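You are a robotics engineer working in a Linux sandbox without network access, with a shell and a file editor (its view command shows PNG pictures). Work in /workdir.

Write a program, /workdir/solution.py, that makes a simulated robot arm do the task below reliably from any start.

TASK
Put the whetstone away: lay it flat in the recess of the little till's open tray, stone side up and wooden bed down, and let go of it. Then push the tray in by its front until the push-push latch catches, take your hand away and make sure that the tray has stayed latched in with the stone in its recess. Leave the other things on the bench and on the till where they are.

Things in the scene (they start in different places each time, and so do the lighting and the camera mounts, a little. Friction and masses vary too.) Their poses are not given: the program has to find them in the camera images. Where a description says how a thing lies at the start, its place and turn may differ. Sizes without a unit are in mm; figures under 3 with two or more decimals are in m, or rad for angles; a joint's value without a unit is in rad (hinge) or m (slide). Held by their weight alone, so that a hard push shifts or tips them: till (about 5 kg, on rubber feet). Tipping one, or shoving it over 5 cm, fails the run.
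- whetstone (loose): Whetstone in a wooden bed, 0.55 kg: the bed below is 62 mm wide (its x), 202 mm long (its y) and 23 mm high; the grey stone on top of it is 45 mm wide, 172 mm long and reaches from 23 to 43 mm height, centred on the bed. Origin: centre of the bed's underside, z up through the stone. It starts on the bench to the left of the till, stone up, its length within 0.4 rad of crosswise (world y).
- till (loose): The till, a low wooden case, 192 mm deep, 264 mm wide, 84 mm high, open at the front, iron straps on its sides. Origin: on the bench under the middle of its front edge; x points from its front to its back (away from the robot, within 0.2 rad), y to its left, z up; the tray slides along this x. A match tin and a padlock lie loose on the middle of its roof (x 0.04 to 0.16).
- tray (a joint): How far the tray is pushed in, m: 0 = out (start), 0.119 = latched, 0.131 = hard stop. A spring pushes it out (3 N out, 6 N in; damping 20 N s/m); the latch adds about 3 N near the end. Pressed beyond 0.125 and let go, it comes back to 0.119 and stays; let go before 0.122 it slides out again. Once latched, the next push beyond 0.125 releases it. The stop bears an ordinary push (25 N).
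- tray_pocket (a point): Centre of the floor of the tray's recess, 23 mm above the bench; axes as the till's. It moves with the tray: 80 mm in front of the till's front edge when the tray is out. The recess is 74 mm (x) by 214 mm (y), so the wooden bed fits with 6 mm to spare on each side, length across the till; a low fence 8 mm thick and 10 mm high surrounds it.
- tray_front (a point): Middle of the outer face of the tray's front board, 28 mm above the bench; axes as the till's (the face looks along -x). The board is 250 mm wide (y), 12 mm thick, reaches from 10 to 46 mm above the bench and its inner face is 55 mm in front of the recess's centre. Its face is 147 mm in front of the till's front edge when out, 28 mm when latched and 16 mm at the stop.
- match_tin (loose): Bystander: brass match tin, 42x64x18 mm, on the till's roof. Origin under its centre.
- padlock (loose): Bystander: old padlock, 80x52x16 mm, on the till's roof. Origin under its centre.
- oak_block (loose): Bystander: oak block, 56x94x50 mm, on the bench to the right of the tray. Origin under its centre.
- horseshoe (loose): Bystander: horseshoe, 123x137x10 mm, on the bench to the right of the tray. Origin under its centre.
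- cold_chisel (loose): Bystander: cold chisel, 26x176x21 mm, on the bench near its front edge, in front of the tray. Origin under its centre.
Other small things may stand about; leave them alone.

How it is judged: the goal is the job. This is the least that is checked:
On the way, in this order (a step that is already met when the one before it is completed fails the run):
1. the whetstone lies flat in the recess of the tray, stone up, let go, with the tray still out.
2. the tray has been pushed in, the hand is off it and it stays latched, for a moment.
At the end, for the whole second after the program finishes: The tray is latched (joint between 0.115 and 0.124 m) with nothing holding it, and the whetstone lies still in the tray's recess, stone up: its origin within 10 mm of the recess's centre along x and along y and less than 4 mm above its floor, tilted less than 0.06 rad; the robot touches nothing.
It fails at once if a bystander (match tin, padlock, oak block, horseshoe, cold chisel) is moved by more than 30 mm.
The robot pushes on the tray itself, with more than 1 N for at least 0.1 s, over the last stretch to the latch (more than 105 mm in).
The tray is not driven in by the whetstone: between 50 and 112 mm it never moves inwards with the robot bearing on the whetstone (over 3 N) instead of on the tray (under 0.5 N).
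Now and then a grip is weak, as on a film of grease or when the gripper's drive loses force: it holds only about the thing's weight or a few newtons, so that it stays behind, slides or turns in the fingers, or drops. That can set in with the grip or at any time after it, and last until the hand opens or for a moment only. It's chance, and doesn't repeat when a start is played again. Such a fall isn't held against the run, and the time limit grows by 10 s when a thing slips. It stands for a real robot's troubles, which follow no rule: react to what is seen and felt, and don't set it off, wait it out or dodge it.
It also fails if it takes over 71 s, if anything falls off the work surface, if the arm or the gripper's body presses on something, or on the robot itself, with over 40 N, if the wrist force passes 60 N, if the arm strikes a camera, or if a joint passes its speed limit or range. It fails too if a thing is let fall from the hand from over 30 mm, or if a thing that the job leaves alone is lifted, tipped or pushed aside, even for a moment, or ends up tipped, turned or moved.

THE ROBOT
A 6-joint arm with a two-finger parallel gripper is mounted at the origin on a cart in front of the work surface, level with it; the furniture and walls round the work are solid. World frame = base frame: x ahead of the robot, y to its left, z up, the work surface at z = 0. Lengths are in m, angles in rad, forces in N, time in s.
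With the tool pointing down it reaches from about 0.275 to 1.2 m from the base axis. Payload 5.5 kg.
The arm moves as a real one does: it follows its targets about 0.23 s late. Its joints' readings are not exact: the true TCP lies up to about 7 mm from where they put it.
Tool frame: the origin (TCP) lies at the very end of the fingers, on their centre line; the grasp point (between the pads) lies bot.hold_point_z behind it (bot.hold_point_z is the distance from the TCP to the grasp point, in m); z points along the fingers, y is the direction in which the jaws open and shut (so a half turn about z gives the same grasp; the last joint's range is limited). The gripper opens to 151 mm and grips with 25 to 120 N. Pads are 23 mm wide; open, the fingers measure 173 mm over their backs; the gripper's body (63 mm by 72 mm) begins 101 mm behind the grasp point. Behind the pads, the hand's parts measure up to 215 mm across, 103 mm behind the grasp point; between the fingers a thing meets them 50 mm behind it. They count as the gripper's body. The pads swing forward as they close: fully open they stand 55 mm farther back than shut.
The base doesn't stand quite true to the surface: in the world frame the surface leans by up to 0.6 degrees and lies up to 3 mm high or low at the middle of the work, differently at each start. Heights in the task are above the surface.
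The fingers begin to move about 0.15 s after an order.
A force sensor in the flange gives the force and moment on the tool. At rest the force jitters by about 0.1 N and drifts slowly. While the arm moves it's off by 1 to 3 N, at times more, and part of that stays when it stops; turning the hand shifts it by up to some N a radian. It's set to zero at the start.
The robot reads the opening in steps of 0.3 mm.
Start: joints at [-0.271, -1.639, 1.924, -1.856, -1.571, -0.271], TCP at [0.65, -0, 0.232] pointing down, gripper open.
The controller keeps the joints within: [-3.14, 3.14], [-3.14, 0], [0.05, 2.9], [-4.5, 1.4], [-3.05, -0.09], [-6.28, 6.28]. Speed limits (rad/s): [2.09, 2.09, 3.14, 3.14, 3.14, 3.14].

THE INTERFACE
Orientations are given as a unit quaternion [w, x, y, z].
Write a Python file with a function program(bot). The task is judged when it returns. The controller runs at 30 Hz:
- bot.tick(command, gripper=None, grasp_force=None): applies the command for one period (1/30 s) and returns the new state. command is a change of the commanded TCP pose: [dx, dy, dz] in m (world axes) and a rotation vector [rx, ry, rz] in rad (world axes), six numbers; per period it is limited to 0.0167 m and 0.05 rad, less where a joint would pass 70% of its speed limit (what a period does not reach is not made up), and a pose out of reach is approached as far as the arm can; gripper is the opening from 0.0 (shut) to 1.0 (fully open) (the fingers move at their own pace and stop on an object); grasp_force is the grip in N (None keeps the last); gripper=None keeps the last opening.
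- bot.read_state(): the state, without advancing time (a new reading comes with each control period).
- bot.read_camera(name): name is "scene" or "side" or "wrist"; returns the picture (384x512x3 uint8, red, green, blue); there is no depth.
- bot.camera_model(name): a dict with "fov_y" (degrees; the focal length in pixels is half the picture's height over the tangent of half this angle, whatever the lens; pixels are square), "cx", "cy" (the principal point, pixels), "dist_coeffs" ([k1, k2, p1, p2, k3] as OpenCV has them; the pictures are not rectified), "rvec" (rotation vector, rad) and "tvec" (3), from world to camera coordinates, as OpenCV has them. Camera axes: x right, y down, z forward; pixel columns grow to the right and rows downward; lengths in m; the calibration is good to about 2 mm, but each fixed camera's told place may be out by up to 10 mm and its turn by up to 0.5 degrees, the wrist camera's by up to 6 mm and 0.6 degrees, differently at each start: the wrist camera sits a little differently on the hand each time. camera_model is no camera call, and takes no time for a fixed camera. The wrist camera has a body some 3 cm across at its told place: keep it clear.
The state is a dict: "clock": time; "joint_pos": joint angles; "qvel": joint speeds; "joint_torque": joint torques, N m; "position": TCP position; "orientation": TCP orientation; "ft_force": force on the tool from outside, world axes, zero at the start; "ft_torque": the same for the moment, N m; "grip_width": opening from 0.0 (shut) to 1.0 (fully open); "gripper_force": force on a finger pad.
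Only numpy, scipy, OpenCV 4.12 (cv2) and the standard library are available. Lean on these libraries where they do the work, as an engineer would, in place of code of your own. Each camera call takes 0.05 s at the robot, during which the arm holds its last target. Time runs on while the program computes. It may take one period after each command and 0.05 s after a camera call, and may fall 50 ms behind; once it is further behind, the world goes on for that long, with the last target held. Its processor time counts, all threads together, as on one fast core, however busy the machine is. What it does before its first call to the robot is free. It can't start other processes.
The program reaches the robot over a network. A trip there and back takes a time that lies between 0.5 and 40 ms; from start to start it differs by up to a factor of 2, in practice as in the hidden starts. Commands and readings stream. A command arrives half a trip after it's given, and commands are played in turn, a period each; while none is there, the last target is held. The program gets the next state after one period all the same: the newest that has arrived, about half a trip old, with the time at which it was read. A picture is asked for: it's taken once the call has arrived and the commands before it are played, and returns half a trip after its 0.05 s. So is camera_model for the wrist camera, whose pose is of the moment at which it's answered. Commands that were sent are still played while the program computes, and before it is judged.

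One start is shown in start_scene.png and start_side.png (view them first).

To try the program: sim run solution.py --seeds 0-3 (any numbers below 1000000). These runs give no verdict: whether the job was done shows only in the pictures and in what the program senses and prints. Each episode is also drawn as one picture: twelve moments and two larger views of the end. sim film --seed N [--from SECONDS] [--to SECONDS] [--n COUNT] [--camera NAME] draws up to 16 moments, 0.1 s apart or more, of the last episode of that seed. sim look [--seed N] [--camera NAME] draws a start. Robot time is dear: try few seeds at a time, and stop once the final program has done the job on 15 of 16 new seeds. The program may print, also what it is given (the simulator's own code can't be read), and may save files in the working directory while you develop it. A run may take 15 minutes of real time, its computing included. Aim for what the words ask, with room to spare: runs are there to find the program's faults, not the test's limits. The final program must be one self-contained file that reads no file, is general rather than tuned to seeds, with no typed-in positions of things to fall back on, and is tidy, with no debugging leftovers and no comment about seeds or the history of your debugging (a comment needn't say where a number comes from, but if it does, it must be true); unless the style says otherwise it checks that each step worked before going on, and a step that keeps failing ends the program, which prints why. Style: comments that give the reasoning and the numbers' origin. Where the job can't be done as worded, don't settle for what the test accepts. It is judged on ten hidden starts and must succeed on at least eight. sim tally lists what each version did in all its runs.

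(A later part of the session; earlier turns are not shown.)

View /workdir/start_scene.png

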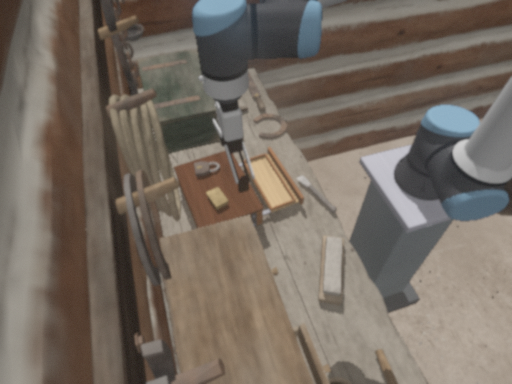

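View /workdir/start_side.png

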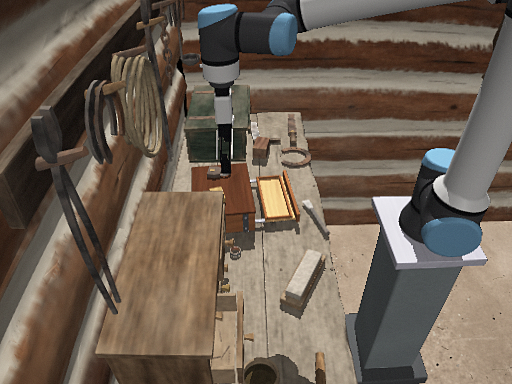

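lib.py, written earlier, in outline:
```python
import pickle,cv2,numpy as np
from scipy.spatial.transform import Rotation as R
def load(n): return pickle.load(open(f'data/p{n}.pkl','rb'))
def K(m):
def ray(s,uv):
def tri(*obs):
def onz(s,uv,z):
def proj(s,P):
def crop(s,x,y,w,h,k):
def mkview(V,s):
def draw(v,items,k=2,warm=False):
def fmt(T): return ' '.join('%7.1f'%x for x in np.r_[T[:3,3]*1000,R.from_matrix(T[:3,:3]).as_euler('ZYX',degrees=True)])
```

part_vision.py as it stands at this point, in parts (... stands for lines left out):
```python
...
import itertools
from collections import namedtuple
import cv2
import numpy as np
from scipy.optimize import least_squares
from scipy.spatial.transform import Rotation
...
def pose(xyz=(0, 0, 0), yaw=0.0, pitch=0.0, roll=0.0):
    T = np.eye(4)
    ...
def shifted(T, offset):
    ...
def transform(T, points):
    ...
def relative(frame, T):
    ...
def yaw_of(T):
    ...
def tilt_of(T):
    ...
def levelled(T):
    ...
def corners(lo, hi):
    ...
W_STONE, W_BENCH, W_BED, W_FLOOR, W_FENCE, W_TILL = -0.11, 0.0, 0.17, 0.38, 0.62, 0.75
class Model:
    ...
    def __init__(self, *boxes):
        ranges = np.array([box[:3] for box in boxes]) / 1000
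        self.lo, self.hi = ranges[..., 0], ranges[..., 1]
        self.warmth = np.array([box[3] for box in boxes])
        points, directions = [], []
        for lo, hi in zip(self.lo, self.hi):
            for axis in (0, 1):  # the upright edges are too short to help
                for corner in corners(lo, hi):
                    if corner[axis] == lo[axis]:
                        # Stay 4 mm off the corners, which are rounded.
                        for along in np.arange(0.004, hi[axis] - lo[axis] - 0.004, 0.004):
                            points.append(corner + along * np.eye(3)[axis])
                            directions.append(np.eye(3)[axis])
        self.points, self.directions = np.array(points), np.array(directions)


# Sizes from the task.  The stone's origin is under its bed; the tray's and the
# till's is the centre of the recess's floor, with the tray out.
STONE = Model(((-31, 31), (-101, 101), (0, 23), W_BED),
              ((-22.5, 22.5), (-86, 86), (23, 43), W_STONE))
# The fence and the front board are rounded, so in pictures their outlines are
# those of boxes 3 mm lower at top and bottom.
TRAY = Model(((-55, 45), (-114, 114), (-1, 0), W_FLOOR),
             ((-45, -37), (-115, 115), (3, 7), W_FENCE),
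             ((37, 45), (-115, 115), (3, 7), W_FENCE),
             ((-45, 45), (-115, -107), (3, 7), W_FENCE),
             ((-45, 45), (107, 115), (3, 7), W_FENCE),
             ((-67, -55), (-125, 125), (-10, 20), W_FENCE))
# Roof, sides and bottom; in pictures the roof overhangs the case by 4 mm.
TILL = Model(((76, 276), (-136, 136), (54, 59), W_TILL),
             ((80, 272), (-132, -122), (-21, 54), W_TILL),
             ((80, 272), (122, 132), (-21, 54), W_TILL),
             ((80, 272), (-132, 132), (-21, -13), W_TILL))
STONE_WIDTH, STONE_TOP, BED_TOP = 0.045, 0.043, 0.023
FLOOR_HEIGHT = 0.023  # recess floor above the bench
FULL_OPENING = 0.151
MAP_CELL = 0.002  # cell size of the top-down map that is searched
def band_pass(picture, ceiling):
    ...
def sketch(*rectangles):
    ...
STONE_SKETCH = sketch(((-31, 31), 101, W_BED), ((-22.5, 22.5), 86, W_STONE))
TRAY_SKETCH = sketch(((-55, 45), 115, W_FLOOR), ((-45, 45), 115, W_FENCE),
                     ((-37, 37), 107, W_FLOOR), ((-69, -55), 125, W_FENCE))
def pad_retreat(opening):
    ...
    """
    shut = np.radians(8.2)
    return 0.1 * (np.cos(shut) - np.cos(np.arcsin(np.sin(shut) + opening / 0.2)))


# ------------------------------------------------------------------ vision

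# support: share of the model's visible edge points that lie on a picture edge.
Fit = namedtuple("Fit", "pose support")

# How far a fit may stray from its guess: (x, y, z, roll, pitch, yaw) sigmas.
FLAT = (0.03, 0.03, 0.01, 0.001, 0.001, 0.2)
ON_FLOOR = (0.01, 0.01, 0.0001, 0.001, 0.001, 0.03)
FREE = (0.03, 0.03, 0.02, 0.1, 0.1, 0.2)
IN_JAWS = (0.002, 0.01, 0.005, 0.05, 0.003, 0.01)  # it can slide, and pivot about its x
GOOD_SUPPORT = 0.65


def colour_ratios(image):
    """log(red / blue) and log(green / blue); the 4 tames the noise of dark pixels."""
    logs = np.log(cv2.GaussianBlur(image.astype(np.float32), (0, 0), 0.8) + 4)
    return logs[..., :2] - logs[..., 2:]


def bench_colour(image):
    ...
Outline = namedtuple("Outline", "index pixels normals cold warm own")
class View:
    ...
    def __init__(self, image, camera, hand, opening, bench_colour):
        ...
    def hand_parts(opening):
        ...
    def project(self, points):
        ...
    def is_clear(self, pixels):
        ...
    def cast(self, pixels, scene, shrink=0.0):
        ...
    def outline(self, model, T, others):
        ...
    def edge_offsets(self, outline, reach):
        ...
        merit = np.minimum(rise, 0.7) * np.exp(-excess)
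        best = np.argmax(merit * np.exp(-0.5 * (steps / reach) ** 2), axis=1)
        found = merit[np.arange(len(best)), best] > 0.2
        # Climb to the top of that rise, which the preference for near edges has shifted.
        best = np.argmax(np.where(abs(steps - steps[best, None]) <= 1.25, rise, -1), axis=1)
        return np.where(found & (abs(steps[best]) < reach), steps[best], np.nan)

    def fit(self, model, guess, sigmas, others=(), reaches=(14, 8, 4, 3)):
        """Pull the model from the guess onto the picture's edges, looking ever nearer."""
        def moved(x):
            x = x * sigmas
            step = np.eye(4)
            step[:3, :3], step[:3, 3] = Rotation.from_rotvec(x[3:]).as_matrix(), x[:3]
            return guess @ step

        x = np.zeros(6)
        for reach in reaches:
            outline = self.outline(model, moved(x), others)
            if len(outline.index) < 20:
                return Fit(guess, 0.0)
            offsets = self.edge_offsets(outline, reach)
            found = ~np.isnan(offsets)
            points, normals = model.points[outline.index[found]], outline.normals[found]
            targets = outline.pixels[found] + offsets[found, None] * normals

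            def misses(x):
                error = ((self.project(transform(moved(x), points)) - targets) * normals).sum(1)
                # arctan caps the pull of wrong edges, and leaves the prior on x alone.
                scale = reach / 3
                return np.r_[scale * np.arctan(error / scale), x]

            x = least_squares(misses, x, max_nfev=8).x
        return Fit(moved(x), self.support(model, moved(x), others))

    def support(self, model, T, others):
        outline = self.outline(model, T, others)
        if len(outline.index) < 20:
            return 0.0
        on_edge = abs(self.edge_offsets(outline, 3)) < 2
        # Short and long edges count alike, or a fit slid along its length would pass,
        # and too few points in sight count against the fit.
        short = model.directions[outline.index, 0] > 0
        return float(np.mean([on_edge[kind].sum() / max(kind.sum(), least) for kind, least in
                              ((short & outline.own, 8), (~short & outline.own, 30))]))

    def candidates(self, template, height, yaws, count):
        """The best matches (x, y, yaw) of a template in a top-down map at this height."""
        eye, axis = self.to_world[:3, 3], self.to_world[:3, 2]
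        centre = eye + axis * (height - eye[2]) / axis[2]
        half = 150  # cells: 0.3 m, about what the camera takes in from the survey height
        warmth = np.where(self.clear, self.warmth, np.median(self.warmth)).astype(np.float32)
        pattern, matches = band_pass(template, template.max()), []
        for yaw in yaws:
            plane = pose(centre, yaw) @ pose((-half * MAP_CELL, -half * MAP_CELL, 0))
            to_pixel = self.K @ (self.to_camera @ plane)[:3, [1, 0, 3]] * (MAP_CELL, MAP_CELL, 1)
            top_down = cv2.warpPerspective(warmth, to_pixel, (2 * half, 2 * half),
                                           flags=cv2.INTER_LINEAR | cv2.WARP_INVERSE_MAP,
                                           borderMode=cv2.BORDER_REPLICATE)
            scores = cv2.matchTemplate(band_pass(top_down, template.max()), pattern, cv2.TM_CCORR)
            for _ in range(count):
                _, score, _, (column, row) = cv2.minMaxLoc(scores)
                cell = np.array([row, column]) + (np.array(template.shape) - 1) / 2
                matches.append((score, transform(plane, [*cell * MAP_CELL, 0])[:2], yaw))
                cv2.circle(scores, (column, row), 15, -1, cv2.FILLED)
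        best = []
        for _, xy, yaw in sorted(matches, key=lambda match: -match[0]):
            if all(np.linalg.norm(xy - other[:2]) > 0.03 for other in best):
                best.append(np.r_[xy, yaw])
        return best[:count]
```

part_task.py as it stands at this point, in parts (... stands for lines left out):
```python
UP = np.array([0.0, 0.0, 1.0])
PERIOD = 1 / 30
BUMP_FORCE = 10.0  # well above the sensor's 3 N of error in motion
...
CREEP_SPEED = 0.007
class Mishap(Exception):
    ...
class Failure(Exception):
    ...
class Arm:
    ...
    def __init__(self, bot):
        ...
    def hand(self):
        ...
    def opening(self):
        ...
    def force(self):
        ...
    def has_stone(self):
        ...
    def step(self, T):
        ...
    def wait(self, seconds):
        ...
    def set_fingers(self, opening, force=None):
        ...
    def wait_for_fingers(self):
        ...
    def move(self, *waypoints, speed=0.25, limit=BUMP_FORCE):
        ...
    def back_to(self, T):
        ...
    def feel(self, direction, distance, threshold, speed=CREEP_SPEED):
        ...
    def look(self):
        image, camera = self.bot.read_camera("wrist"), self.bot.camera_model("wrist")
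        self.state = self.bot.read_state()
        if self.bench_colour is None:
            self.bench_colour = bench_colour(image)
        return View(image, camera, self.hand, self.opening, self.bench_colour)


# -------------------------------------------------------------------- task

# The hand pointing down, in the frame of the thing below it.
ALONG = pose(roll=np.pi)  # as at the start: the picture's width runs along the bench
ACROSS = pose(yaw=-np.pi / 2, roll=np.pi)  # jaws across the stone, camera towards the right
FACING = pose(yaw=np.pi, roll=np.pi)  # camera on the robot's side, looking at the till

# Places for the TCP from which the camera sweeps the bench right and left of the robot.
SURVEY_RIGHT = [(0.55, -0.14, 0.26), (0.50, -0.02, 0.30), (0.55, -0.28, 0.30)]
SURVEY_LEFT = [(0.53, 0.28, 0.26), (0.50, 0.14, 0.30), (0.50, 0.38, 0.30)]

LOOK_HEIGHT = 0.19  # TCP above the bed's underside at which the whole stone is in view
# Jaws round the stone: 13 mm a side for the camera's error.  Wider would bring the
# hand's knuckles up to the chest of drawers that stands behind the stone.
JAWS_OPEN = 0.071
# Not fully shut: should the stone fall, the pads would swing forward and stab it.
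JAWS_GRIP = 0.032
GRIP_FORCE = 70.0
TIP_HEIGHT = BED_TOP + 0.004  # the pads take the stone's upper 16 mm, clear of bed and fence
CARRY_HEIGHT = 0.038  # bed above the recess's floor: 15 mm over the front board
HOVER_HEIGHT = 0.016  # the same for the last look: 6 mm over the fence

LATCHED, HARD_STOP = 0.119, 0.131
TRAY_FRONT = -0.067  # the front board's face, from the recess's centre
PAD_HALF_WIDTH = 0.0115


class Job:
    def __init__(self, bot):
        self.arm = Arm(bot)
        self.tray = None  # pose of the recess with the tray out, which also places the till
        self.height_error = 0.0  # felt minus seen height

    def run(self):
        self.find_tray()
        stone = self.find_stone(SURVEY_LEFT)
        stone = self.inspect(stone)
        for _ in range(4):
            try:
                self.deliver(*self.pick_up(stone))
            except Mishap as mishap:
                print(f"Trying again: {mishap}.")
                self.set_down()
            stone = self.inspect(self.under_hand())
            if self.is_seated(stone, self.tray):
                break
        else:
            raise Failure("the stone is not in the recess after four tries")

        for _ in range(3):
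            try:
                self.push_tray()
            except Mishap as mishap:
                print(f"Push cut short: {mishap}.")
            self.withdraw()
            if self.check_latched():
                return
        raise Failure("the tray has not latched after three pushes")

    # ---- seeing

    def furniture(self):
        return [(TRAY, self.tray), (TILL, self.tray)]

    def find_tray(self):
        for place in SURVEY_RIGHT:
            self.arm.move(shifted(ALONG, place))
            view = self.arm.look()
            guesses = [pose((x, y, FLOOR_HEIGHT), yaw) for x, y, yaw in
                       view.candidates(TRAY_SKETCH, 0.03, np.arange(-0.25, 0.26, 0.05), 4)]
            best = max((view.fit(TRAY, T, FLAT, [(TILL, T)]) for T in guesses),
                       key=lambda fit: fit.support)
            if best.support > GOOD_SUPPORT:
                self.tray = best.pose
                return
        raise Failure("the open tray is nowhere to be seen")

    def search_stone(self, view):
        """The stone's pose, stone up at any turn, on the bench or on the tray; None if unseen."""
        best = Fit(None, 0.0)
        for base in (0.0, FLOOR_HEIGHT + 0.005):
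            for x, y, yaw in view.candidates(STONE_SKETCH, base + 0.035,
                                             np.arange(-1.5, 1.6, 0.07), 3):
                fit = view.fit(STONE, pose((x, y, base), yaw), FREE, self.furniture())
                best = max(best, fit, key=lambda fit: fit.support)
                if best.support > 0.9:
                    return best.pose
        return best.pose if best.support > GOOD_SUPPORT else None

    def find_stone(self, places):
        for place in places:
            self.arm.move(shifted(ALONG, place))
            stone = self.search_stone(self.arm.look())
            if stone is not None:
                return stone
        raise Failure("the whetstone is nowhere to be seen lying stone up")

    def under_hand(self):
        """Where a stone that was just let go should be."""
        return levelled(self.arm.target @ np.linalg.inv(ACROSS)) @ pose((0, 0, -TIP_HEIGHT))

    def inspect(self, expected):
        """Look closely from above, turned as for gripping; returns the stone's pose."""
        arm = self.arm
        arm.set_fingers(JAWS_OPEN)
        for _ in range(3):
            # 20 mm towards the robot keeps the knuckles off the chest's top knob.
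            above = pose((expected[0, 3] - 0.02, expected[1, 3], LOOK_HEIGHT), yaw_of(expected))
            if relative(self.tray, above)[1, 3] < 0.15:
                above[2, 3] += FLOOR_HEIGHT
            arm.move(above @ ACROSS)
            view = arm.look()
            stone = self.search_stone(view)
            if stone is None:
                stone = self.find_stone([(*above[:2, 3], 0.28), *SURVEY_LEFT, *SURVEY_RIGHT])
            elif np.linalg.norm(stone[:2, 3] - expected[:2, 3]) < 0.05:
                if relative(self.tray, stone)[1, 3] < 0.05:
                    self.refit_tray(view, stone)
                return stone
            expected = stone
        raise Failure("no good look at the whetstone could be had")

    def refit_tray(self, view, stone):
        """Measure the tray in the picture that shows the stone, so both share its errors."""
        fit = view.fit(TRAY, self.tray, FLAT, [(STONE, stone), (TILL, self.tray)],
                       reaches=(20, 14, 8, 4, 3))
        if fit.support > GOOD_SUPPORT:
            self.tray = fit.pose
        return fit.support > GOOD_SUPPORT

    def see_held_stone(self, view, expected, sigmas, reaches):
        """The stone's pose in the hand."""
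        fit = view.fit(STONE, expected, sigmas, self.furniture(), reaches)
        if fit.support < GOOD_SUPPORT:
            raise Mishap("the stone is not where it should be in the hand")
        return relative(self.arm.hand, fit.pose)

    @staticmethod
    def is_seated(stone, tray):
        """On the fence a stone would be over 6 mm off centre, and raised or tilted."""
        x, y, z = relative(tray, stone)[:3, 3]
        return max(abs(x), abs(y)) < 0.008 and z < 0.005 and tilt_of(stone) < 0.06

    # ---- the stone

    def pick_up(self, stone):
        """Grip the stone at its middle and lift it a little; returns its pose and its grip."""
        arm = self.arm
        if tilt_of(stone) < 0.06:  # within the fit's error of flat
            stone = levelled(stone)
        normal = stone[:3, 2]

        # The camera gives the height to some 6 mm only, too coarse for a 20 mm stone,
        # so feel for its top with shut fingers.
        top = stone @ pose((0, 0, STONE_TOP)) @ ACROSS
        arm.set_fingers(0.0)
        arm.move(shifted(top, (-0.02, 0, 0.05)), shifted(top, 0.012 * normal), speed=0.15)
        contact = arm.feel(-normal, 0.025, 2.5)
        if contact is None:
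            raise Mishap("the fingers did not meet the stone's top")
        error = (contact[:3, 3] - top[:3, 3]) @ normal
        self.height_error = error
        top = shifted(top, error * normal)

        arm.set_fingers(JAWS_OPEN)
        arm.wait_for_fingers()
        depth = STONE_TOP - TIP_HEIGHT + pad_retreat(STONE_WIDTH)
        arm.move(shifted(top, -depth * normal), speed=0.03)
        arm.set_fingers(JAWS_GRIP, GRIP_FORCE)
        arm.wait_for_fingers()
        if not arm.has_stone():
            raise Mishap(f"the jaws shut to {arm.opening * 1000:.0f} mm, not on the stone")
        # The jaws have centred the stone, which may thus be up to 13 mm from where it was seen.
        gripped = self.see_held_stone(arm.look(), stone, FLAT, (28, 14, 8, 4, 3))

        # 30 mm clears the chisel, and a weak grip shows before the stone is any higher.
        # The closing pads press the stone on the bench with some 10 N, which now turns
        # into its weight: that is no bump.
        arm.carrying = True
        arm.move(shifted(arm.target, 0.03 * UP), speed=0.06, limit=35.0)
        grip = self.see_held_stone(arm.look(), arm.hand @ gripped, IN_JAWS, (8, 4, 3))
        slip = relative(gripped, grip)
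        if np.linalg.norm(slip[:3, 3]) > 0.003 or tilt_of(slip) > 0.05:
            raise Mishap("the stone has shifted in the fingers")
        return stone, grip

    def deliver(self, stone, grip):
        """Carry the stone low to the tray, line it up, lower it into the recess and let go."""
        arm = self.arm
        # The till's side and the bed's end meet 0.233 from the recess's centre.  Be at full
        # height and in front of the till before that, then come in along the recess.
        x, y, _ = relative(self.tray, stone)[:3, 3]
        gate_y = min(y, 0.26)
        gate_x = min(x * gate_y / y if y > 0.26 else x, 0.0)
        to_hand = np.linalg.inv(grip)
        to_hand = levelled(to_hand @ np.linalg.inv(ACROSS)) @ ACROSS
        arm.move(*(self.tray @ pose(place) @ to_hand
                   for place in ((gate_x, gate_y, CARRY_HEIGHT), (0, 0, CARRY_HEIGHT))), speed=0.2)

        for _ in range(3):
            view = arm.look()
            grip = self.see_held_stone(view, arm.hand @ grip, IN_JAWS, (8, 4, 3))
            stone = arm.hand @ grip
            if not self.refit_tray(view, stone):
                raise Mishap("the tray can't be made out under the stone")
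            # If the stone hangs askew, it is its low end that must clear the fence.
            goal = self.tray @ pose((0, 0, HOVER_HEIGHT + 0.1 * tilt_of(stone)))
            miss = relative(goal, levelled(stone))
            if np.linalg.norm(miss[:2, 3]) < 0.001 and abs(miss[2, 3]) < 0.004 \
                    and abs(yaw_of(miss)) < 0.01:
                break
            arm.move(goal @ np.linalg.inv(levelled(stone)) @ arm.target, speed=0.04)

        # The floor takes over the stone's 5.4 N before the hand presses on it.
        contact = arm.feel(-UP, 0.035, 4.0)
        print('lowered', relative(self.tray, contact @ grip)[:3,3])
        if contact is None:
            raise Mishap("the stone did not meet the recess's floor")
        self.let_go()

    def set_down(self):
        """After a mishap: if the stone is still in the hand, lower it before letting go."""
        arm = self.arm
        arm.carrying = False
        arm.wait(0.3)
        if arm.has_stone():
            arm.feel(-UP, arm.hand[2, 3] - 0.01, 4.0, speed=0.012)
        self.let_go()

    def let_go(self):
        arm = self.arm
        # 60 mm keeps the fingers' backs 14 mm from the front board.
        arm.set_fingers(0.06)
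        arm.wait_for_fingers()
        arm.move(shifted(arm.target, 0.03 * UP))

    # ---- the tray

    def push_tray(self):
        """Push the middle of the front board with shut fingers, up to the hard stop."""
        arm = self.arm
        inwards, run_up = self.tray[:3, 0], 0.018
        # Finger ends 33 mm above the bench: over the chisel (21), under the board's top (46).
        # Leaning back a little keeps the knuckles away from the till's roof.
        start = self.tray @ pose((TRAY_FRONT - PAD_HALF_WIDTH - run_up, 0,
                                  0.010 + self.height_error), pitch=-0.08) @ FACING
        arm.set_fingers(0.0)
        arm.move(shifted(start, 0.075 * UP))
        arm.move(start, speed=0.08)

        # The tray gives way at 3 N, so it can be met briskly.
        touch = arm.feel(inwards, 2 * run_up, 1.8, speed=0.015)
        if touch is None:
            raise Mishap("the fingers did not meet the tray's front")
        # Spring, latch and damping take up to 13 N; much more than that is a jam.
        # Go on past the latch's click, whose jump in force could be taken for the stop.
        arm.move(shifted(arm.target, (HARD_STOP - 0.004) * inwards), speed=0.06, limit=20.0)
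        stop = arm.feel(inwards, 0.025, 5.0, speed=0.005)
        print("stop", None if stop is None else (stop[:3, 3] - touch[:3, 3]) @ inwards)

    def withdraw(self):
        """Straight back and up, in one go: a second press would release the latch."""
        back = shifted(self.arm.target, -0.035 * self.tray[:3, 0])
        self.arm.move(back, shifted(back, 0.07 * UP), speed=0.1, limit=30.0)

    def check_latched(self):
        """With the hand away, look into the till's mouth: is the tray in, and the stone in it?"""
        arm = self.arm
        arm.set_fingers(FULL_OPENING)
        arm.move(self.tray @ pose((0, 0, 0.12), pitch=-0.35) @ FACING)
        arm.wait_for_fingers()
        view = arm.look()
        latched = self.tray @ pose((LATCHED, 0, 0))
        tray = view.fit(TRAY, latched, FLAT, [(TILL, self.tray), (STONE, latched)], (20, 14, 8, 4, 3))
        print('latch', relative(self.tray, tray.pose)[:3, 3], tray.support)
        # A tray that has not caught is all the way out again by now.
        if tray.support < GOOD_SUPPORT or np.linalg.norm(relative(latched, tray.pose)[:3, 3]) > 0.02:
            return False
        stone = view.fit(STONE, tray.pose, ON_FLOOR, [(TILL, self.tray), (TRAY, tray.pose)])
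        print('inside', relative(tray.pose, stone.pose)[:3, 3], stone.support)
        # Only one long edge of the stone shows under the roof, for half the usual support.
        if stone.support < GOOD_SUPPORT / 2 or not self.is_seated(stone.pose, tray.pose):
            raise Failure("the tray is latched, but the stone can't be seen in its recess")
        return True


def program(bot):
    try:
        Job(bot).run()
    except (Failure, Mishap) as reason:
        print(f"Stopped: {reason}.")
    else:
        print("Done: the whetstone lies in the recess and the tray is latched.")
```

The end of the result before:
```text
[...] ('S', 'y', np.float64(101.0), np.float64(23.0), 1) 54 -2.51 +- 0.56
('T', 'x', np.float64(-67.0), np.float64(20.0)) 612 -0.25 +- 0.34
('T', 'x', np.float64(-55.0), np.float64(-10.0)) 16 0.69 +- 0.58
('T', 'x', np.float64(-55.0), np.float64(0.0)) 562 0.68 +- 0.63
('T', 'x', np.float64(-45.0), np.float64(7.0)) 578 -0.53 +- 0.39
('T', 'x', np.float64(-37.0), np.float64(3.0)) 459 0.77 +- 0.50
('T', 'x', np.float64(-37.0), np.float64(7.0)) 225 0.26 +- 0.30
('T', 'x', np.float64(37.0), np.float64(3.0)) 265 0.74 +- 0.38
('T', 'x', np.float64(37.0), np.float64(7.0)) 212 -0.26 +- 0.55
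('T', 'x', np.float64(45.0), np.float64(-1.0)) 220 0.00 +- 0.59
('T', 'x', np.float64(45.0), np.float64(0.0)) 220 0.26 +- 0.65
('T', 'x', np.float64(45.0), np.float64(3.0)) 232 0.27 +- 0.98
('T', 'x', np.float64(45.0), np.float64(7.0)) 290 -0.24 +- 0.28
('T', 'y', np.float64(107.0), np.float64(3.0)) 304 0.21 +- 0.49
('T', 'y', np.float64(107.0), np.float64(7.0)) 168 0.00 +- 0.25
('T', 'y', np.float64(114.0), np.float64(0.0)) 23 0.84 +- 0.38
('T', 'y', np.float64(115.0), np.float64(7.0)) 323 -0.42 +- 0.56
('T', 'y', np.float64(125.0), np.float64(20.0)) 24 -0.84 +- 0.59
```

```bash
cd /workdir; python3 - <<'E'
s=open('part_vision.py').read()
def between(a,b,new):
    global s
    i=s.index(a);j=s.index(b,i);s=s[:i]+new+s[j:]
between("# Sizes from the task.","# Roof, sides",'''# The task's sizes, trimmed to the outlines that the rounded edges show in wrist
# pictures: by under 1 mm in width and by 2 to 4 mm in height.  The stone's origin is
# under its bed; the tray's and the till's is the middle of the recess's floor, tray out.
STONE = Model(((-30.4, 30.4), (-100.5, 100.5), (2, 20.5), W_BED),
              ((-22.3, 22.3), (-85.3, 85.3), (23, 39), W_STONE))
TRAY = Model(((-55, 44.7), (-114.5, 114.5), (-1, 0), W_FLOOR),
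             ((-44.7, -37.3), (-114.7, 114.7), (3.5, 6.5), W_FENCE),
             ((37.3, 44.7), (-114.7, 114.7), (3.5, 6.5), W_FENCE),
             ((-44.7, 44.7), (-114.7, -107.2), (3.5, 6.5), W_FENCE),
             ((-44.7, 44.7), (107.2, 114.7), (3.5, 6.5), W_FENCE),
             ((-66.8, -55.5), (-124.3, 124.3), (-10, 20), W_FENCE))
''')
open('part_vision.py','w').write(s)
E
python3 cal.py | sed 's/np.float64//g'
```

```text
r2239530 1   509.4   345.4     4.1     5.1     0.0     0.0 |    -0.2     0.2    -0.1    -0.2     0.6     0.9 | 
r2239530 2   516.5   345.0     7.0     4.8    -0.0    -0.0 |     0.4    -0.6     1.6    -0.0    -1.0    -2.0 | 
r2239530 3   521.8   344.0     6.8     5.1    -0.0     0.0 |     0.6     0.5     1.6    -0.3    -0.7     1.3 | 
r2239530 6   488.1  -131.3    52.1     6.7     0.0     0.0 |     0.4     0.8     2.3    -0.2    -0.3     2.2 |     0.4    -1.1    22.6    -0.3    -0.1     0.0
r2239530 7   490.1  -131.3    29.2     6.6    -0.0    -0.0 |     0.1    -0.4     1.3    -0.0    -0.3    -1.7 |     1.0    -1.6    -1.1    -0.3    -0.1     0.0
r2240638 1   562.3   322.2     1.1    -3.1    -0.0     0.0 |     0.4     0.1    -0.6    -0.1    -1.3     0.7 | 
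r2240638 2   563.1   322.5     2.4    -3.4    -0.0    -0.0 |     0.1    -0.3     0.9    -0.0    -0.2    -0.9 | 
r2240638 3   563.8   321.0     3.2    -3.0    -0.0     0.0 |     0.4     0.3     0.9    -0.2    -0.6     0.9 | 
r2240638 6   539.0  -179.5    46.8    -8.6     0.0     0.0 |    -0.3    -0.1    -0.3     0.1     0.6    -0.2 |    -0.1    -0.5    20.6    -0.0    -0.0     0.0
r2240638 7   541.1  -179.3    25.7    -8.7    -0.0    -0.0 |     0.3     0.0     0.0     0.0    -0.7    -0.2 |     0.7    -0.7    -2.1    -0.1    -0.1    -0.0
r2241394 1   566.3   256.1     9.6     5.9    -0.0     0.0 |     0.6     0.4     0.0    -0.4    -1.7     2.3 | 
r2241394 2   569.9   258.9    12.2     5.7    -0.0    -0.0 |     0.4    -0.2     0.7     0.0    -1.0    -1.1 | 
r2241394 3   570.3   258.2    13.2     5.8    -0.0     0.0 |     0.7     0.2     0.2    -0.1    -1.7     0.7 | 
r2241394 6   553.7  -125.8    55.7     1.4    -0.0     0.0 |     0.7     0.2     0.2    -0.2    -1.4     0.7 |     0.6    -0.4    24.4    -0.2    -0.0    -0.0
r2241394 7   556.4  -125.6    32.1     1.1    -0.0     0.0 |     0.9     0.2    -0.6    -0.0    -1.7     0.7 |     1.3    -0.6    -1.3    -0.5    -0.1    -0.0
r2241978 1   451.0   313.4     4.6    -7.6    -0.0     0.0 |     0.5     0.2     0.1    -0.5    -1.4     1.5 | 
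r2241978 2   451.9   310.6     7.9    -8.2    -0.0    -0.0 |     0.4    -0.2     0.8    -0.0    -1.0    -1.5 | 
r2241978 3   454.2   309.7     8.9    -8.3    -0.0     0.0 |     0.6     0.1    -0.1    -0.1    -1.2     0.1 | 
r2241978 6   462.6  -196.8    51.4    -4.5    -0.0     0.0 |     0.2     0.4     1.1    -0.1    -0.2     1.2 |    -0.2    -1.2    20.3    -0.0    -0.0    -0.0
r2241978 7   464.4  -197.4    28.8    -4.4    -0.0    -0.0 |     0.6    -0.0     0.3    -0.0    -1.2    -0.0 |     0.4    -1.3    -2.7    -0.0    -0.1     0.0
('S', 'x', (22.3), (39.0), -1) 164 0.24 +- 0.33
('S', 'x', (22.3), (39.0), 1) 155 0.00 +- 0.33
('S', 'x', (30.4), (20.5), -1) 189 -0.25 +- 0.48
('S', 'x', (30.4), (20.5), 1) 149 0.00 +- 0.38
('S', 'y', (85.3), (23.0), -1) 40 0.21 +- 0.47
('S', 'y', (85.3), (39.0), 1) 40 -1.11 +- 0.44
('S', 'y', (100.5), (2.0), -1) 14 -0.22 +- 0.34
('S', 'y', (100.5), (20.5), -1) 55 -0.20 +- 0.36
('S', 'y', (100.5), (20.5), 1) 54 -0.30 +- 0.48
('T', 'x', (-66.8), (20.0)) 613 -0.22 +- 0.30
('T', 'x', (-55.5), (-10.0)) 16 -0.12 +- 0.52
('T', 'x', (-55.0), (0.0)) 570 0.58 +- 0.67
('T', 'x', (-44.7), (6.5)) 559 -0.25 +- 0.35
('T', 'x', (-37.3), (3.5)) 541 0.28 +- 0.40
('T', 'x', (-37.3), (6.5)) 216 0.00 +- 0.29
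('T', 'x', (37.3), (3.5)) 272 0.20 +- 0.32
('T', 'x', (37.3), (6.5)) 212 -0.30 +- 0.40
('T', 'x', (44.7), (-1.0)) 224 0.27 +- 0.80
('T', 'x', (44.7), (0.0)) 224 0.52 +- 0.86
('T', 'x', (44.7), (3.5)) 224 0.27 +- 0.96
('T', 'x', (44.7), (6.5)) 278 0.00 +- 0.27
('T', 'y', (107.2), (3.5)) 369 0.00 +- 0.44
('T', 'y', (107.2), (6.5)) 188 0.00 +- 0.32
('T', 'y', (114.5), (0.0)) 27 0.21 +- 0.56
('T', 'y', (114.7), (6.5)) 328 -0.28 +- 0.41
('T', 'y', (124.3), (20.0)) 13 -0.56 +- 0.35
```

```bash
cd /workdir; python3 - <<'E'
s=open('part_vision.py').read()
def rep(a,b):
    global s
    assert s.count(a)==1,a
    s=s.replace(a,b)
def between(a,b,new):
    global s
    i=s.index(a);j=s.index(b,i);s=s[:i]+new+s[j:]
between("# support: share","def colour_ratios",'''# support: share of the model's own outline that lies on picture edges;
# matched: the same for all of its outline, including that against other models.
Fit = namedtuple("Fit", "pose support matched")
GOOD_SUPPORT = 0.65  # right fits reached 0.85 and more in trials, most wrong ones under 0.5

# How far a fit may stray from its guess: sigmas along and about the model's x, y and z.
FREE = (0.03, 0.03, 0.02, 0.1, 0.1, 0.2)
FLAT = (0.03, 0.03, 0.01, 0.001, 0.001, 0.2)
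ON_FLOOR = (0.01, 0.01, 0.0001, 0.001, 0.001, 0.03)
IN_JAWS = (0.01, 0.01, 0.005, 0.02, 0.001, 0.01)  # it can slide, and pivot about its x


''')
rep('''    def fit(self, model, guess, sigmas, others=(), reaches=(14, 8, 4, 3)):
        """Pull the model from the guess onto the picture's edges, looking ever nearer."""''','''    def fit(self, model, guess, sigmas, others, reach=14, own_only=True):
        """Pull the model from the guess onto the picture's edges, looking ever nearer.

        Its outline against other models is used only on request, as that needs
        their poses to be known well.
        """''')
rep("        for reach in reaches:\n","        for reach in [r for r in (28, 20, 14, 8, 4, 3) if r <= reach]:\n")
rep("return Fit(guess, 0.0)","return Fit(guess, 0.0, 0.0)")
rep("            found = ~np.isnan(offsets)\n","            found = ~np.isnan(offsets) & (outline.own | (not own_only))\n")
between("        return Fit(moved(x), self.support","        on_edge =",'''        return self.rate(model, moved(x), others)

    def rate(self, model, T, others):
        outline = self.outline(model, T, others)
        if len(outline.index) < 20:
            return Fit(T, 0.0, 0.0)
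''')
between("        return float(np.mean([on_edge","    def candidates",'''        shares = [on_edge[kind].sum() / max(kind.sum(), least)
                  for kind, least in ((short & outline.own, 8), (~short & outline.own, 30))]
        return Fit(T, np.mean(shares), on_edge.mean())

''')
open('part_vision.py','w').write(s)

s=open('part_task.py').read()
i=s.index("# -------------------------------------------------------------------- task")
s=s[:i]+'''# -------------------------------------------------------------------- task

# The hand pointing down, in the frame of the thing below it.
ALONG = pose(roll=np.pi)  # as at the start: the picture's width runs along the bench
ACROSS = pose(yaw=-np.pi / 2, roll=np.pi)  # jaws across the stone, camera towards the right
FACING = pose(yaw=np.pi, roll=np.pi)  # camera on the robot's side, looking at the till

# Viewpoints (TCP) from which the camera sweeps the bench right and left of the robot.
SURVEY_RIGHT = [(0.55, -0.14, 0.26), (0.50, -0.02, 0.30), (0.55, -0.28, 0.30)]
SURVEY_LEFT = [(0.51, 0.28, 0.26), (0.50, 0.14, 0.30), (0.48, 0.38, 0.30)]
LOOK_HEIGHT = 0.19  # TCP above the bed's underside at which the whole stone is in view

# Jaws round the stone: 13 mm a side, for 6 mm and 0.6 degrees of camera error.  Wider would
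# bring the hand's knuckles up to the chest of drawers that stands behind the stone.
JAWS_OPEN = 0.071
JAWS_GRIP = 0.032  # not shut: should the stone fall, the pads would swing forward and stab it
JAWS_RELEASE = 0.06  # keeps the fingers' backs 14 mm from the tray's front board
GRIP_FORCE = 70.0
TIP_HEIGHT = BED_TOP + 0.004  # the pads take the stone's upper 16 mm, clear of bed and fence
GRIP_TCP_HEIGHT = TIP_HEIGHT - pad_retreat(STONE_WIDTH)

# Heights of the bed above the recess's floor.  They are low, so that a stone that
# slips lands right way up.
CARRY_HEIGHT = 0.038  # 15 mm over the front board
HOVER_HEIGHT = 0.018  # 8 mm over the fence

LATCHED, HARD_STOP = 0.119, 0.131
TRAY_FRONT = -0.067  # the front board's face, from the recess's centre
PAD_HALF_WIDTH = 0.0115


class Job:
    def __init__(self, bot):
        self.arm = Arm(bot)
        self.tray = None  # pose of the recess with the tray out, which also places the till
        self.height_error = 0.0  # felt minus seen height

    def run(self):
        self.find_tray()
        stone = self.inspect(self.find_stone(SURVEY_LEFT))
        for _ in range(4):
            try:
                self.deliver(self.pick_up(stone))
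            except Mishap as mishap:
                print(f"Mishap: {mishap}.")
                self.set_down()
            self.let_go()
            stone = self.inspect(self.under_hand())
            if self.is_seated(stone, self.tray):
                break
            print("The stone is not in the recess yet.")
        else:
            raise Failure("the stone is not in the recess after four tries")

        for _ in range(3):
            try:
                self.push_tray()
            except Mishap as mishap:
                print(f"Mishap: {mishap}.")
            self.withdraw()
            if self.check_latched():
                return
            print("The tray has not stayed in.")
        raise Failure("the tray has not latched after three pushes")

    # ---- seeing

    def furniture(self):
        return [(TRAY, self.tray), (TILL, self.tray)]

    def find_tray(self):
        for place in SURVEY_RIGHT:
            self.arm.move(shifted(ALONG, place))
            view = self.arm.look()
            guesses = [pose((x, y, FLOOR_HEIGHT), yaw) for x, y, yaw in
                       view.candidates(TRAY_SKETCH, 0.03, np.arange(-0.25, 0.26, 0.05), 4)]
            best = max((view.fit(TRAY, T, FLAT, [(TILL, T)]) for T in guesses),
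                       key=lambda fit: fit.support)
            if best.support > GOOD_SUPPORT:
                self.tray = best.pose
                return
        raise Failure("the open tray is nowhere to be seen")

    def refit_tray(self, view, stone):
        """Measure the tray in the picture that shows the stone, so both share its errors."""
        fit = view.fit(TRAY, self.tray, FLAT, [(STONE, stone), (TILL, self.tray)], reach=20)
        if fit.support > GOOD_SUPPORT:
            self.tray = fit.pose
        return fit.support > GOOD_SUPPORT

    def search_stone(self, view):
        """The stone's pose, stone up at any turn, on the bench or on the tray; None if unseen."""
        best = Fit(None, 0.0, 0.0)
        for base in (0.0, FLOOR_HEIGHT + 0.005):
            for x, y, yaw in view.candidates(STONE_SKETCH, base + 0.035,
                                             np.arange(-1.5, 1.6, 0.07), 3):
                fit = view.fit(STONE, pose((x, y, base), yaw), FREE, self.furniture())
                best = max(best, fit, key=lambda fit: fit.support)
                if best.support > 0.9:
                    return best.pose
        return best.pose if best.support > GOOD_SUPPORT else None

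    def settle_roll(self, view, stone):
        """Tell a stone that lies flat on the tray from one with a long side up on the fence.

        The grey stone's outline is much the same either way, but the bed's is not.
        """
        top = pose((0, 0, STONE_TOP))
        fits = [view.fit(STONE, pose(transform(stone, top[:3, 3]), yaw_of(stone), lean)
                         @ np.linalg.inv(top), sigmas, self.furniture(), reach=4, own_only=False)
                for lean, sigmas in ((0, FLAT), (0, FREE), (-0.17, FREE), (0.17, FREE))]
        best = max(fits, key=lambda fit: fit.matched)
        # More freedom always fits a little better, so flat wins a near tie.
        return fits[0].pose if fits[0].matched > best.matched - 0.05 else best.pose

    def find_stone(self, places):
        for place in places:
            self.arm.move(shifted(ALONG, place))
            stone = self.search_stone(self.arm.look())
            if stone is not None:
                return stone
        raise Failure("the whetstone is nowhere to be seen lying stone up")

    def under_hand(self):
        """The spot, and the turn, at which a stone that has left the hand should lie."""
        return levelled(self.arm.target @ np.linalg.inv(ACROSS))

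    def inspect(self, expected):
        """Look closely from above, turned as for gripping; returns the stone's pose."""
        arm = self.arm
        arm.set_fingers(JAWS_OPEN)
        for _ in range(3):
            on_tray = relative(self.tray, expected)[1, 3] < 0.2
            # Off the tray, 20 mm towards the robot keeps the knuckles from the chest's knobs.
            x, y = expected[:2, 3]
            place = (x, y, LOOK_HEIGHT + FLOOR_HEIGHT) if on_tray else (x - 0.02, y, LOOK_HEIGHT)
            arm.move(pose(place, yaw_of(expected)) @ ACROSS)
            view = arm.look()
            stone = self.search_stone(view)
            if stone is None:
                arm.move(shifted(arm.target, (0, 0, 0.28 - place[2])))
                stone = self.find_stone([(place[0], y, 0.28), *SURVEY_LEFT, *SURVEY_RIGHT])
            elif np.linalg.norm(stone[:2, 3] - expected[:2, 3]) < 0.04:
                if on_tray and self.refit_tray(view, stone):
                    return self.settle_roll(view, stone)
                return stone
            expected = stone
        raise Failure("no good look at the whetstone could be had")

    def see_held_stone(self, view, expected, reach=8):
        """The stone's pose in the hand's frame, given about what that is."""
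        fit = view.fit(STONE, self.arm.hand @ expected, IN_JAWS, self.furniture(), reach)
        if fit.support < GOOD_SUPPORT:
            raise Mishap("the stone is not where it should be in the hand")
        return relative(self.arm.hand, fit.pose)

    @staticmethod
    def is_seated(stone, tray):
        """With a side on the fence a stone leans 0.16 rad; with an end, it is 5 mm higher."""
        x, y, z = relative(tray, stone)[:3, 3]
        return max(abs(x), abs(y)) < 0.007 and z < 0.002 and tilt_of(stone) < 0.06

    # ---- the stone

    def pick_up(self, stone):
        """Grip the stone at its middle and lift it a little; returns its pose in the hand."""
        arm = self.arm
        if tilt_of(stone) < 0.06:  # within the fit's error of flat
            stone = levelled(stone)
        normal = stone[:3, 2]

        # The camera gives the height to some 6 mm only, too coarse for a 20 mm stone,
        # so feel for its top with shut fingers.
        seen_top = stone @ pose((0, 0, STONE_TOP)) @ ACROSS
        near = shifted(seen_top, (self.height_error + 0.012) * normal)
        arm.set_fingers(0.0)
        arm.move(shifted(near, (-0.02, 0, 0.04)), near, speed=0.15)
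        contact = arm.feel(-normal, 0.025, 2.5)
        if contact is None:
            raise Mishap("the fingers did not meet the stone's top")
        self.height_error = (contact[:3, 3] - seen_top[:3, 3]) @ normal

        arm.set_fingers(JAWS_OPEN)
        arm.wait_for_fingers()
        arm.move(shifted(seen_top, (self.height_error - STONE_TOP + GRIP_TCP_HEIGHT) * normal),
                 speed=0.03)
        arm.set_fingers(JAWS_GRIP, GRIP_FORCE)
        arm.wait_for_fingers()
        if not arm.has_stone():
            raise Mishap(f"the jaws shut to {arm.opening * 1000:.0f} mm, not on the stone")
        # The jaws have centred the stone, which may thus be 13 mm from where it was seen.
        gripped = self.see_held_stone(arm.look(), relative(arm.target, stone), reach=28)

        # 30 mm clears the chisel, and a weak grip shows before the stone is any higher.
        # The closing pads press the stone on the bench with some 10 N, which now turns
        # into its weight: that is no bump.
        arm.carrying = True
        arm.move(shifted(arm.target, 0.03 * UP), speed=0.06, limit=35.0)
        grip = self.see_held_stone(arm.look(), gripped)
        slip = relative(gripped, grip)
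        print('slip', np.round(slip[:3, 3] * 1000, 1), round(tilt_of(slip), 3))
        if np.linalg.norm(slip[:3, 3]) > 0.005 or tilt_of(slip) > 0.08:
            raise Mishap("the stone has shifted in the fingers")
        return grip

    def deliver(self, grip):
        """Carry the stone low to the tray, line it up and lower it into the recess."""
        arm = self.arm
        # The bed's end comes level with the till's side 0.233 from the recess's centre.  Be at
        # full height and in front of the till before that, then come in along the recess.
        x, y, _ = relative(self.tray, arm.hand @ grip)[:3, 3]
        share = 0.26 / max(y, 0.26)
        gate = (min(x * share, 0.0), y * share, CARRY_HEIGHT)
        upright_hand = levelled(np.linalg.inv(ACROSS @ grip)) @ ACROSS
        arm.move(*(self.tray @ pose(place) @ upright_hand
                   for place in (gate, (0, 0, CARRY_HEIGHT))), speed=0.2)

        for _ in range(3):
            view = arm.look()
            grip = self.see_held_stone(view, grip)
            stone = arm.hand @ grip
            if not self.refit_tray(view, stone):
                raise Mishap("the tray can't be made out under the stone")
            # If the stone hangs askew, it is its low end that must clear the fence.
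            goal = self.tray @ pose((0, 0, HOVER_HEIGHT + 0.1 * abs(stone[2, 1])))
            miss = relative(goal, levelled(stone))
            if np.all(abs(miss[:3, 3]) < (0.001, 0.001, 0.004)) and abs(yaw_of(miss)) < 0.01:
                break
            arm.move(goal @ np.linalg.inv(levelled(stone)) @ arm.target, speed=0.04)

        # The floor takes over the stone's 5.4 N before the hand presses on it.
        contact = arm.feel(-UP, 0.035, 4.0)
        if contact is None:
            raise Mishap("the stone did not meet the recess's floor")
        print('lowered', np.round(relative(self.tray, contact @ grip)[:3,3]*1000,1))

    def set_down(self):
        """After a mishap: a stone that is still in the hand must be lowered before letting go."""
        arm = self.arm
        arm.carrying = False
        arm.wait(0.3)
        if arm.has_stone():
            arm.feel(-UP, arm.hand[2, 3] - 0.01, 4.0, speed=0.01)

    def let_go(self):
        arm = self.arm
        arm.set_fingers(max(JAWS_RELEASE, arm.opening + 0.005))
        arm.wait_for_fingers()
        arm.move(shifted(arm.target, 0.03 * UP), limit=35.0)

    # ---- the tray

    def push_tray(self):
        """Push the middle of the front board with shut fingers, up to the hard stop."""
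        arm = self.arm
        inwards, run_up = self.tray[:3, 0], 0.02
        # Finger ends 33 mm above the bench: over the chisel (21), under the board's top (46).
        # Leaning back a little keeps the knuckles away from the till's roof.
        start = self.tray @ pose((TRAY_FRONT - PAD_HALF_WIDTH - run_up, 0,
                                  0.010 + self.height_error), pitch=-0.08) @ FACING
        arm.set_fingers(0.0)
        arm.move(shifted(start, 0.075 * UP))
        arm.move(start, speed=0.08)

        # Meeting the board tells where the stop is.  It gives way at 3 N, so it can be met briskly.
        touch = arm.feel(inwards, 2 * run_up, 1.8, speed=0.015)
        if touch is None:
            raise Mishap("the fingers did not meet the tray's front")
        # Spring, latch, damping and finger friction came to 15 N in trials; well over is a jam.
        # Go on past the latch's click, whose jump in force could be taken for the stop.
        arm.move(shifted(arm.target, (HARD_STOP - 0.004) * inwards), speed=0.06, limit=24.0)
        stop = arm.feel(inwards, 0.025, 5.0, speed=0.005)
        print("stop", None if stop is None else (stop[:3, 3] - touch[:3, 3]) @ inwards)

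    def withdraw(self):
        """Straight back and up, in one go: a second press would release the latch."""
        back = shifted(self.arm.target, -0.035 * self.tray[:3, 0])
        self.arm.move(back, shifted(back, 0.07 * UP), speed=0.1, limit=35.0)

    def check_latched(self):
        """With the hand away, look into the till's mouth: is the tray in, and the stone in it?"""
        arm = self.arm
        arm.set_fingers(FULL_OPENING)
        arm.move(self.tray @ pose((0, 0, 0.12), pitch=-0.35) @ FACING)
        arm.wait_for_fingers()
        view = arm.look()
        latched = self.tray @ pose((LATCHED, 0, 0))
        tray = view.fit(TRAY, latched, FLAT, [(TILL, self.tray), (STONE, latched)], reach=20)
        print('latch', np.round(relative(self.tray, tray.pose)[:3, 3]*1000,1), tray.support)
        # A tray that has not caught is all the way out again by now.
        if tray.support < GOOD_SUPPORT or np.linalg.norm(relative(latched, tray.pose)[:3, 3]) > 0.02:
            return False
        stone = view.fit(STONE, tray.pose, ON_FLOOR, [(TILL, self.tray), (TRAY, tray.pose)])
        print('inside', np.round(relative(tray.pose, stone.pose)[:3, 3]*1000,1), stone.support)
        # Only one long edge of the stone shows under the roof, for half the usual support.
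        if stone.support < GOOD_SUPPORT / 2 or not self.is_seated(stone.pose, tray.pose):
            raise Failure("the tray is latched, but the stone can't be seen in its recess")
        return True


def program(bot):
    try:
        Job(bot).run()
    except (Failure, Mishap) as reason:
        print(f"Stopped: {reason}.")
    else:
        print("Done: the whetstone lies in the recess and the tray is latched.")
'''
open('part_task.py','w').write(s)
E
cat part_vision.py part_task.py > sol.py; cat > t3.py <<'E'
from lib import *
import sol as V,sys
def H(s):
    st=s['state'];T=np.eye(4);T[:3,:3]=R.from_quat(st['orientation'],scalar_first=True).as_matrix();T[:3,3]=st['position'];return T
def best(s,n): return max([f for f in s['fits'] if f[0]==n],key=lambda f:f[2])[1]
class A: pass
ofit=V.View.fit
def f2(self,m,*a,**k):
    f=ofit(self,m,*a,**k)
    if k.get('own_only')==False: print('      ',fmt(f.pose),'%.2f %.2f'%f[1:])
    return f
V.View.fit=f2
for r,held,looks,fin in (('r2239530',(3,4,5,6),(7,),8),('r2240638',(3,4,5,6),(7,),8),('r2241394',(3,4,5,6),(7,),8),('r2241978',(3,4,5,6),(7,),8),('r2237347',(3,4,5,6),(7,8),0),('r2240774',(3,4,5,9,10),(6,7,8,11),0)):
    S=run(r,V)['shots'];J=V.Job.__new__(V.Job);J.arm=A();J.tray=best(S[0],'TRAY');print(r)
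    for i in held:
        J.arm.hand=H(S[i]);v=mkview(V,S[i])
        if i in(3,9): g=J.see_held_stone(v,V.relative(H(S[i]),(V.levelled if i==3 else lambda x:x)(J.search_stone(mkview(V,S[i-1])))),28);print('  grip',fmt(V.ACROSS@g))
        else:
            g2=J.see_held_stone(v,g);print('  slip',fmt(V.relative(g,g2)));g=g2
            if i in(5,6): print('     rel',J.refit_tray(v,H(S[i])@g),fmt(V.relative(J.tray,H(S[i])@g)))
    for i in looks:
        v=mkview(V,S[i]);st=J.search_stone(v);ok=J.refit_tray(v,st);st=J.settle_roll(v,st);print('  look',i,ok,fmt(V.relative(J.tray,st)),J.is_seated(st,J.tray))
    if fin:
        v=mkview(V,S[fin]);J.arm.set_fingers=J.arm.move=J.arm.wait_for_fingers=lambda *a:0;J.arm.look=lambda:v;print(J.check_latched())
E
python3 t3.py
```

```text
r2239530
  grip     4.0    -1.9   -17.4     0.2     0.0     0.7
  slip     0.0     0.1     0.1    -0.0    -0.0     0.3
  slip    -0.2     0.2    -1.9     0.0     0.0     0.5
     rel True    -3.9     2.0    45.7    -0.0     0.1     1.6
  slip    -0.0     0.1    -0.3     0.0    -0.0     0.2
     rel True     0.3    -0.5    21.1    -0.2     0.1     1.8
         490.0  -131.3    29.7     6.6    -0.0    -0.0 1.00 1.00
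         490.2  -131.7    30.7     6.5    -0.3    -1.5 1.00 1.00
         496.5  -129.8    26.9     6.3   -10.9     1.5 1.00 0.63
         479.5  -131.4    25.6     7.7    20.9     2.7 0.93 0.87
  look 7 True     1.0    -1.6    -0.6    -0.4    -0.1     0.0 True
latch [106.8  -4.8  12.7] 0.7682555780933062
inside [-0.6  0.  -0. ] 0.4878048780487805
True
r2240638
  grip    -0.1    -2.3   -23.9     0.3     0.1     0.5
  slip    -0.0     0.0     0.2     0.0    -0.0     0.1
  slip    -0.3     0.2    -2.1     0.0    -0.0     0.5
     rel True     0.3     0.6    41.5     0.0     0.1     1.2
  slip     0.0     0.3     0.2    -0.1     0.0     0.4
     rel True    -0.2    -0.1    18.8    -0.0     0.1     1.6
         541.1  -179.2    25.5    -8.7    -0.0    -0.0 1.00 1.00
         541.4  -179.3    25.6    -8.7    -0.7    -0.1 1.00 1.00
         553.5  -179.9    19.0    -9.6   -22.5     2.8 0.82 0.92
         531.3  -176.2    20.1    -7.2    20.0     3.8 0.89 0.85
  look 7 True     0.7    -0.6    -2.2    -0.1    -0.1    -0.0 True
latch [110.7   2.1  11.7] 0.7055335968379447
inside [-1.3  0.  -0. ] 0.4878048780487805
True
r2241394
  grip    -1.1    -1.4   -16.1     0.2     0.1     0.4
  slip    -0.1     0.1     0.2     0.0    -0.0     0.2
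  slip    -0.4     0.2    -2.6    -0.1     0.0     0.5
     rel True    -1.9    -3.3    43.9    -0.0     0.1     1.1
  slip     0.0    -0.1    -0.2    -0.1     0.0     0.2
     rel True     0.2    -0.1    22.8    -0.3     0.1     1.4
         556.4  -125.6    32.1     1.1    -0.0     0.0 1.00 1.00
         557.3  -125.4    31.5     1.1    -1.7     0.7 1.00 1.00
         561.5  -124.9    30.6     1.1    -8.7     2.0 0.97 0.69
         546.2  -124.4    27.4     2.6    19.7     3.7 0.89 0.84
  look 7 True     1.3    -0.5    -1.0    -0.5    -0.0    -0.0 True
latch [110.    0.2  15. ] 0.7241379310344828
inside [-0.8  0.  -0. ] 0.4878048780487805
True
r2241978
  grip     1.0    -1.4   -16.7    -0.0     0.1     0.2
  slip     0.0     0.1     0.3    -0.0    -0.0     0.3
  slip    -0.4     0.2    -2.9    -0.0    -0.0     0.3
     rel True     0.2     4.2    41.7    -0.2     0.1     0.8
  slip     0.1     0.2     0.4    -0.1     0.0     0.3
     rel True    -0.4    -0.9    19.0    -0.0     0.1     1.1
         464.4  -197.4    29.9    -4.4    -0.0     0.0 1.00 1.00
         465.0  -197.2    29.1    -4.4    -1.2     0.7 1.00 1.00
         477.0  -196.1    21.1    -6.1   -22.6     4.4 0.80 0.93
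         454.8  -194.9    23.4    -3.1    19.2     3.9 0.88 0.91
  look 7 True     0.4    -1.3    -1.6    -0.1    -0.0     0.0 True
latch [111.9  -1.3   5.2] 0.9496376811594203
inside [ 0.3 -0.   0. ] 0.5
True
r2237347
  grip     3.9    -1.9   -18.0     0.2     0.0     0.6
  slip     0.0     0.0     0.4    -0.0    -0.0     0.3
  slip    -0.2     0.3    -2.1     0.0    -0.0     0.4
     rel True    -4.4     2.1    44.9     0.1     0.1     1.2
  slip    -0.0     0.1    -0.2     0.0    -0.0     0.3
     rel True    -4.7     1.8    15.9     0.6     8.5     5.8
         485.7  -131.9    29.1     7.3    -0.0    -0.0 1.00 0.93
         485.6  -132.2    30.0     7.2    -0.0    -1.3 1.00 0.96
         497.8  -128.6    22.6     5.7   -22.2     3.8 0.88 0.74
         476.7  -130.8    21.1     8.7    17.7     4.2 0.88 0.89
  look 7 True    -3.7    -1.6    -0.9     0.4    -0.0     0.0 True
         486.1  -131.7    29.8     7.1    -0.0    -0.0 1.00 1.00
         485.7  -132.2    31.1     7.2     1.2    -2.0 1.00 1.00
         486.9  -130.5    24.3     7.0    -3.2     1.3 1.00 0.88
         481.2  -132.0    28.2     7.4     7.1    -0.5 1.00 0.73
  look 8 True    -3.6    -1.9     0.1     0.2    -0.1    -0.0 True
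r2240774
  grip    -1.7    -1.8   -22.5     0.1     0.1     0.6
  slip     0.0     0.1     0.2    -0.0    -0.0     0.4
  slip    -0.3     0.3    -2.5     0.0    -0.0     0.5
     rel True     6.4     1.3    41.9     0.0     0.1     1.5
  grip    -5.6    -0.7   -25.3     0.0     5.6    -1.5
  slip     0.3     0.0    -3.3    -0.2     0.0     0.4
         585.5  -125.6    27.9    -1.7    -0.0    -0.0 1.00 0.58
         592.5  -125.5    25.8    -1.9   -12.1     0.8 1.00 0.83
         592.7  -125.0    24.4    -2.1   -12.6     1.7 1.00 0.83
         573.3  -124.1    26.0    -0.5    24.1     3.2 0.87 0.85
  look 6 True    -8.8     2.0     2.1     1.2    24.0     3.2 False
         585.2  -125.7    27.2    -1.7    -0.0    -0.0 1.00 0.63
         586.2  -125.8    27.1    -1.7    -1.5    -0.1 1.00 0.66
         592.4  -125.5    25.8    -1.9   -12.2     0.7 1.00 0.85
         572.9  -124.5    24.8    -0.9    24.6     2.4 0.91 0.84
  look 7 True    10.3     1.3     1.8    -0.1   -12.2     0.7 False
         584.4  -125.5    26.0    -1.5    -0.0     0.0 1.00 0.62
         590.7  -125.9    27.8    -1.6    -9.7    -0.8 1.00 0.90
         591.5  -125.7    26.3    -1.8   -11.7     0.2 1.00 0.88
         572.6  -124.1    24.3    -0.2    24.4     3.8 0.91 0.87
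  look 8 True     8.8     0.9     3.9     0.2    -9.7    -0.8 False
         582.5  -125.2    27.2    -2.1    -0.0    -0.0 1.00 0.56
         589.1  -125.2    25.6    -2.2   -11.4     0.7 1.00 0.85
         589.6  -124.9    24.6    -2.3   -12.4     1.5 1.00 0.83
         573.2  -123.6    21.0    -0.9    18.1     3.4 0.88 0.92
  look 11 True    -8.9     2.5    -3.2     0.8    18.1     3.3 False
```

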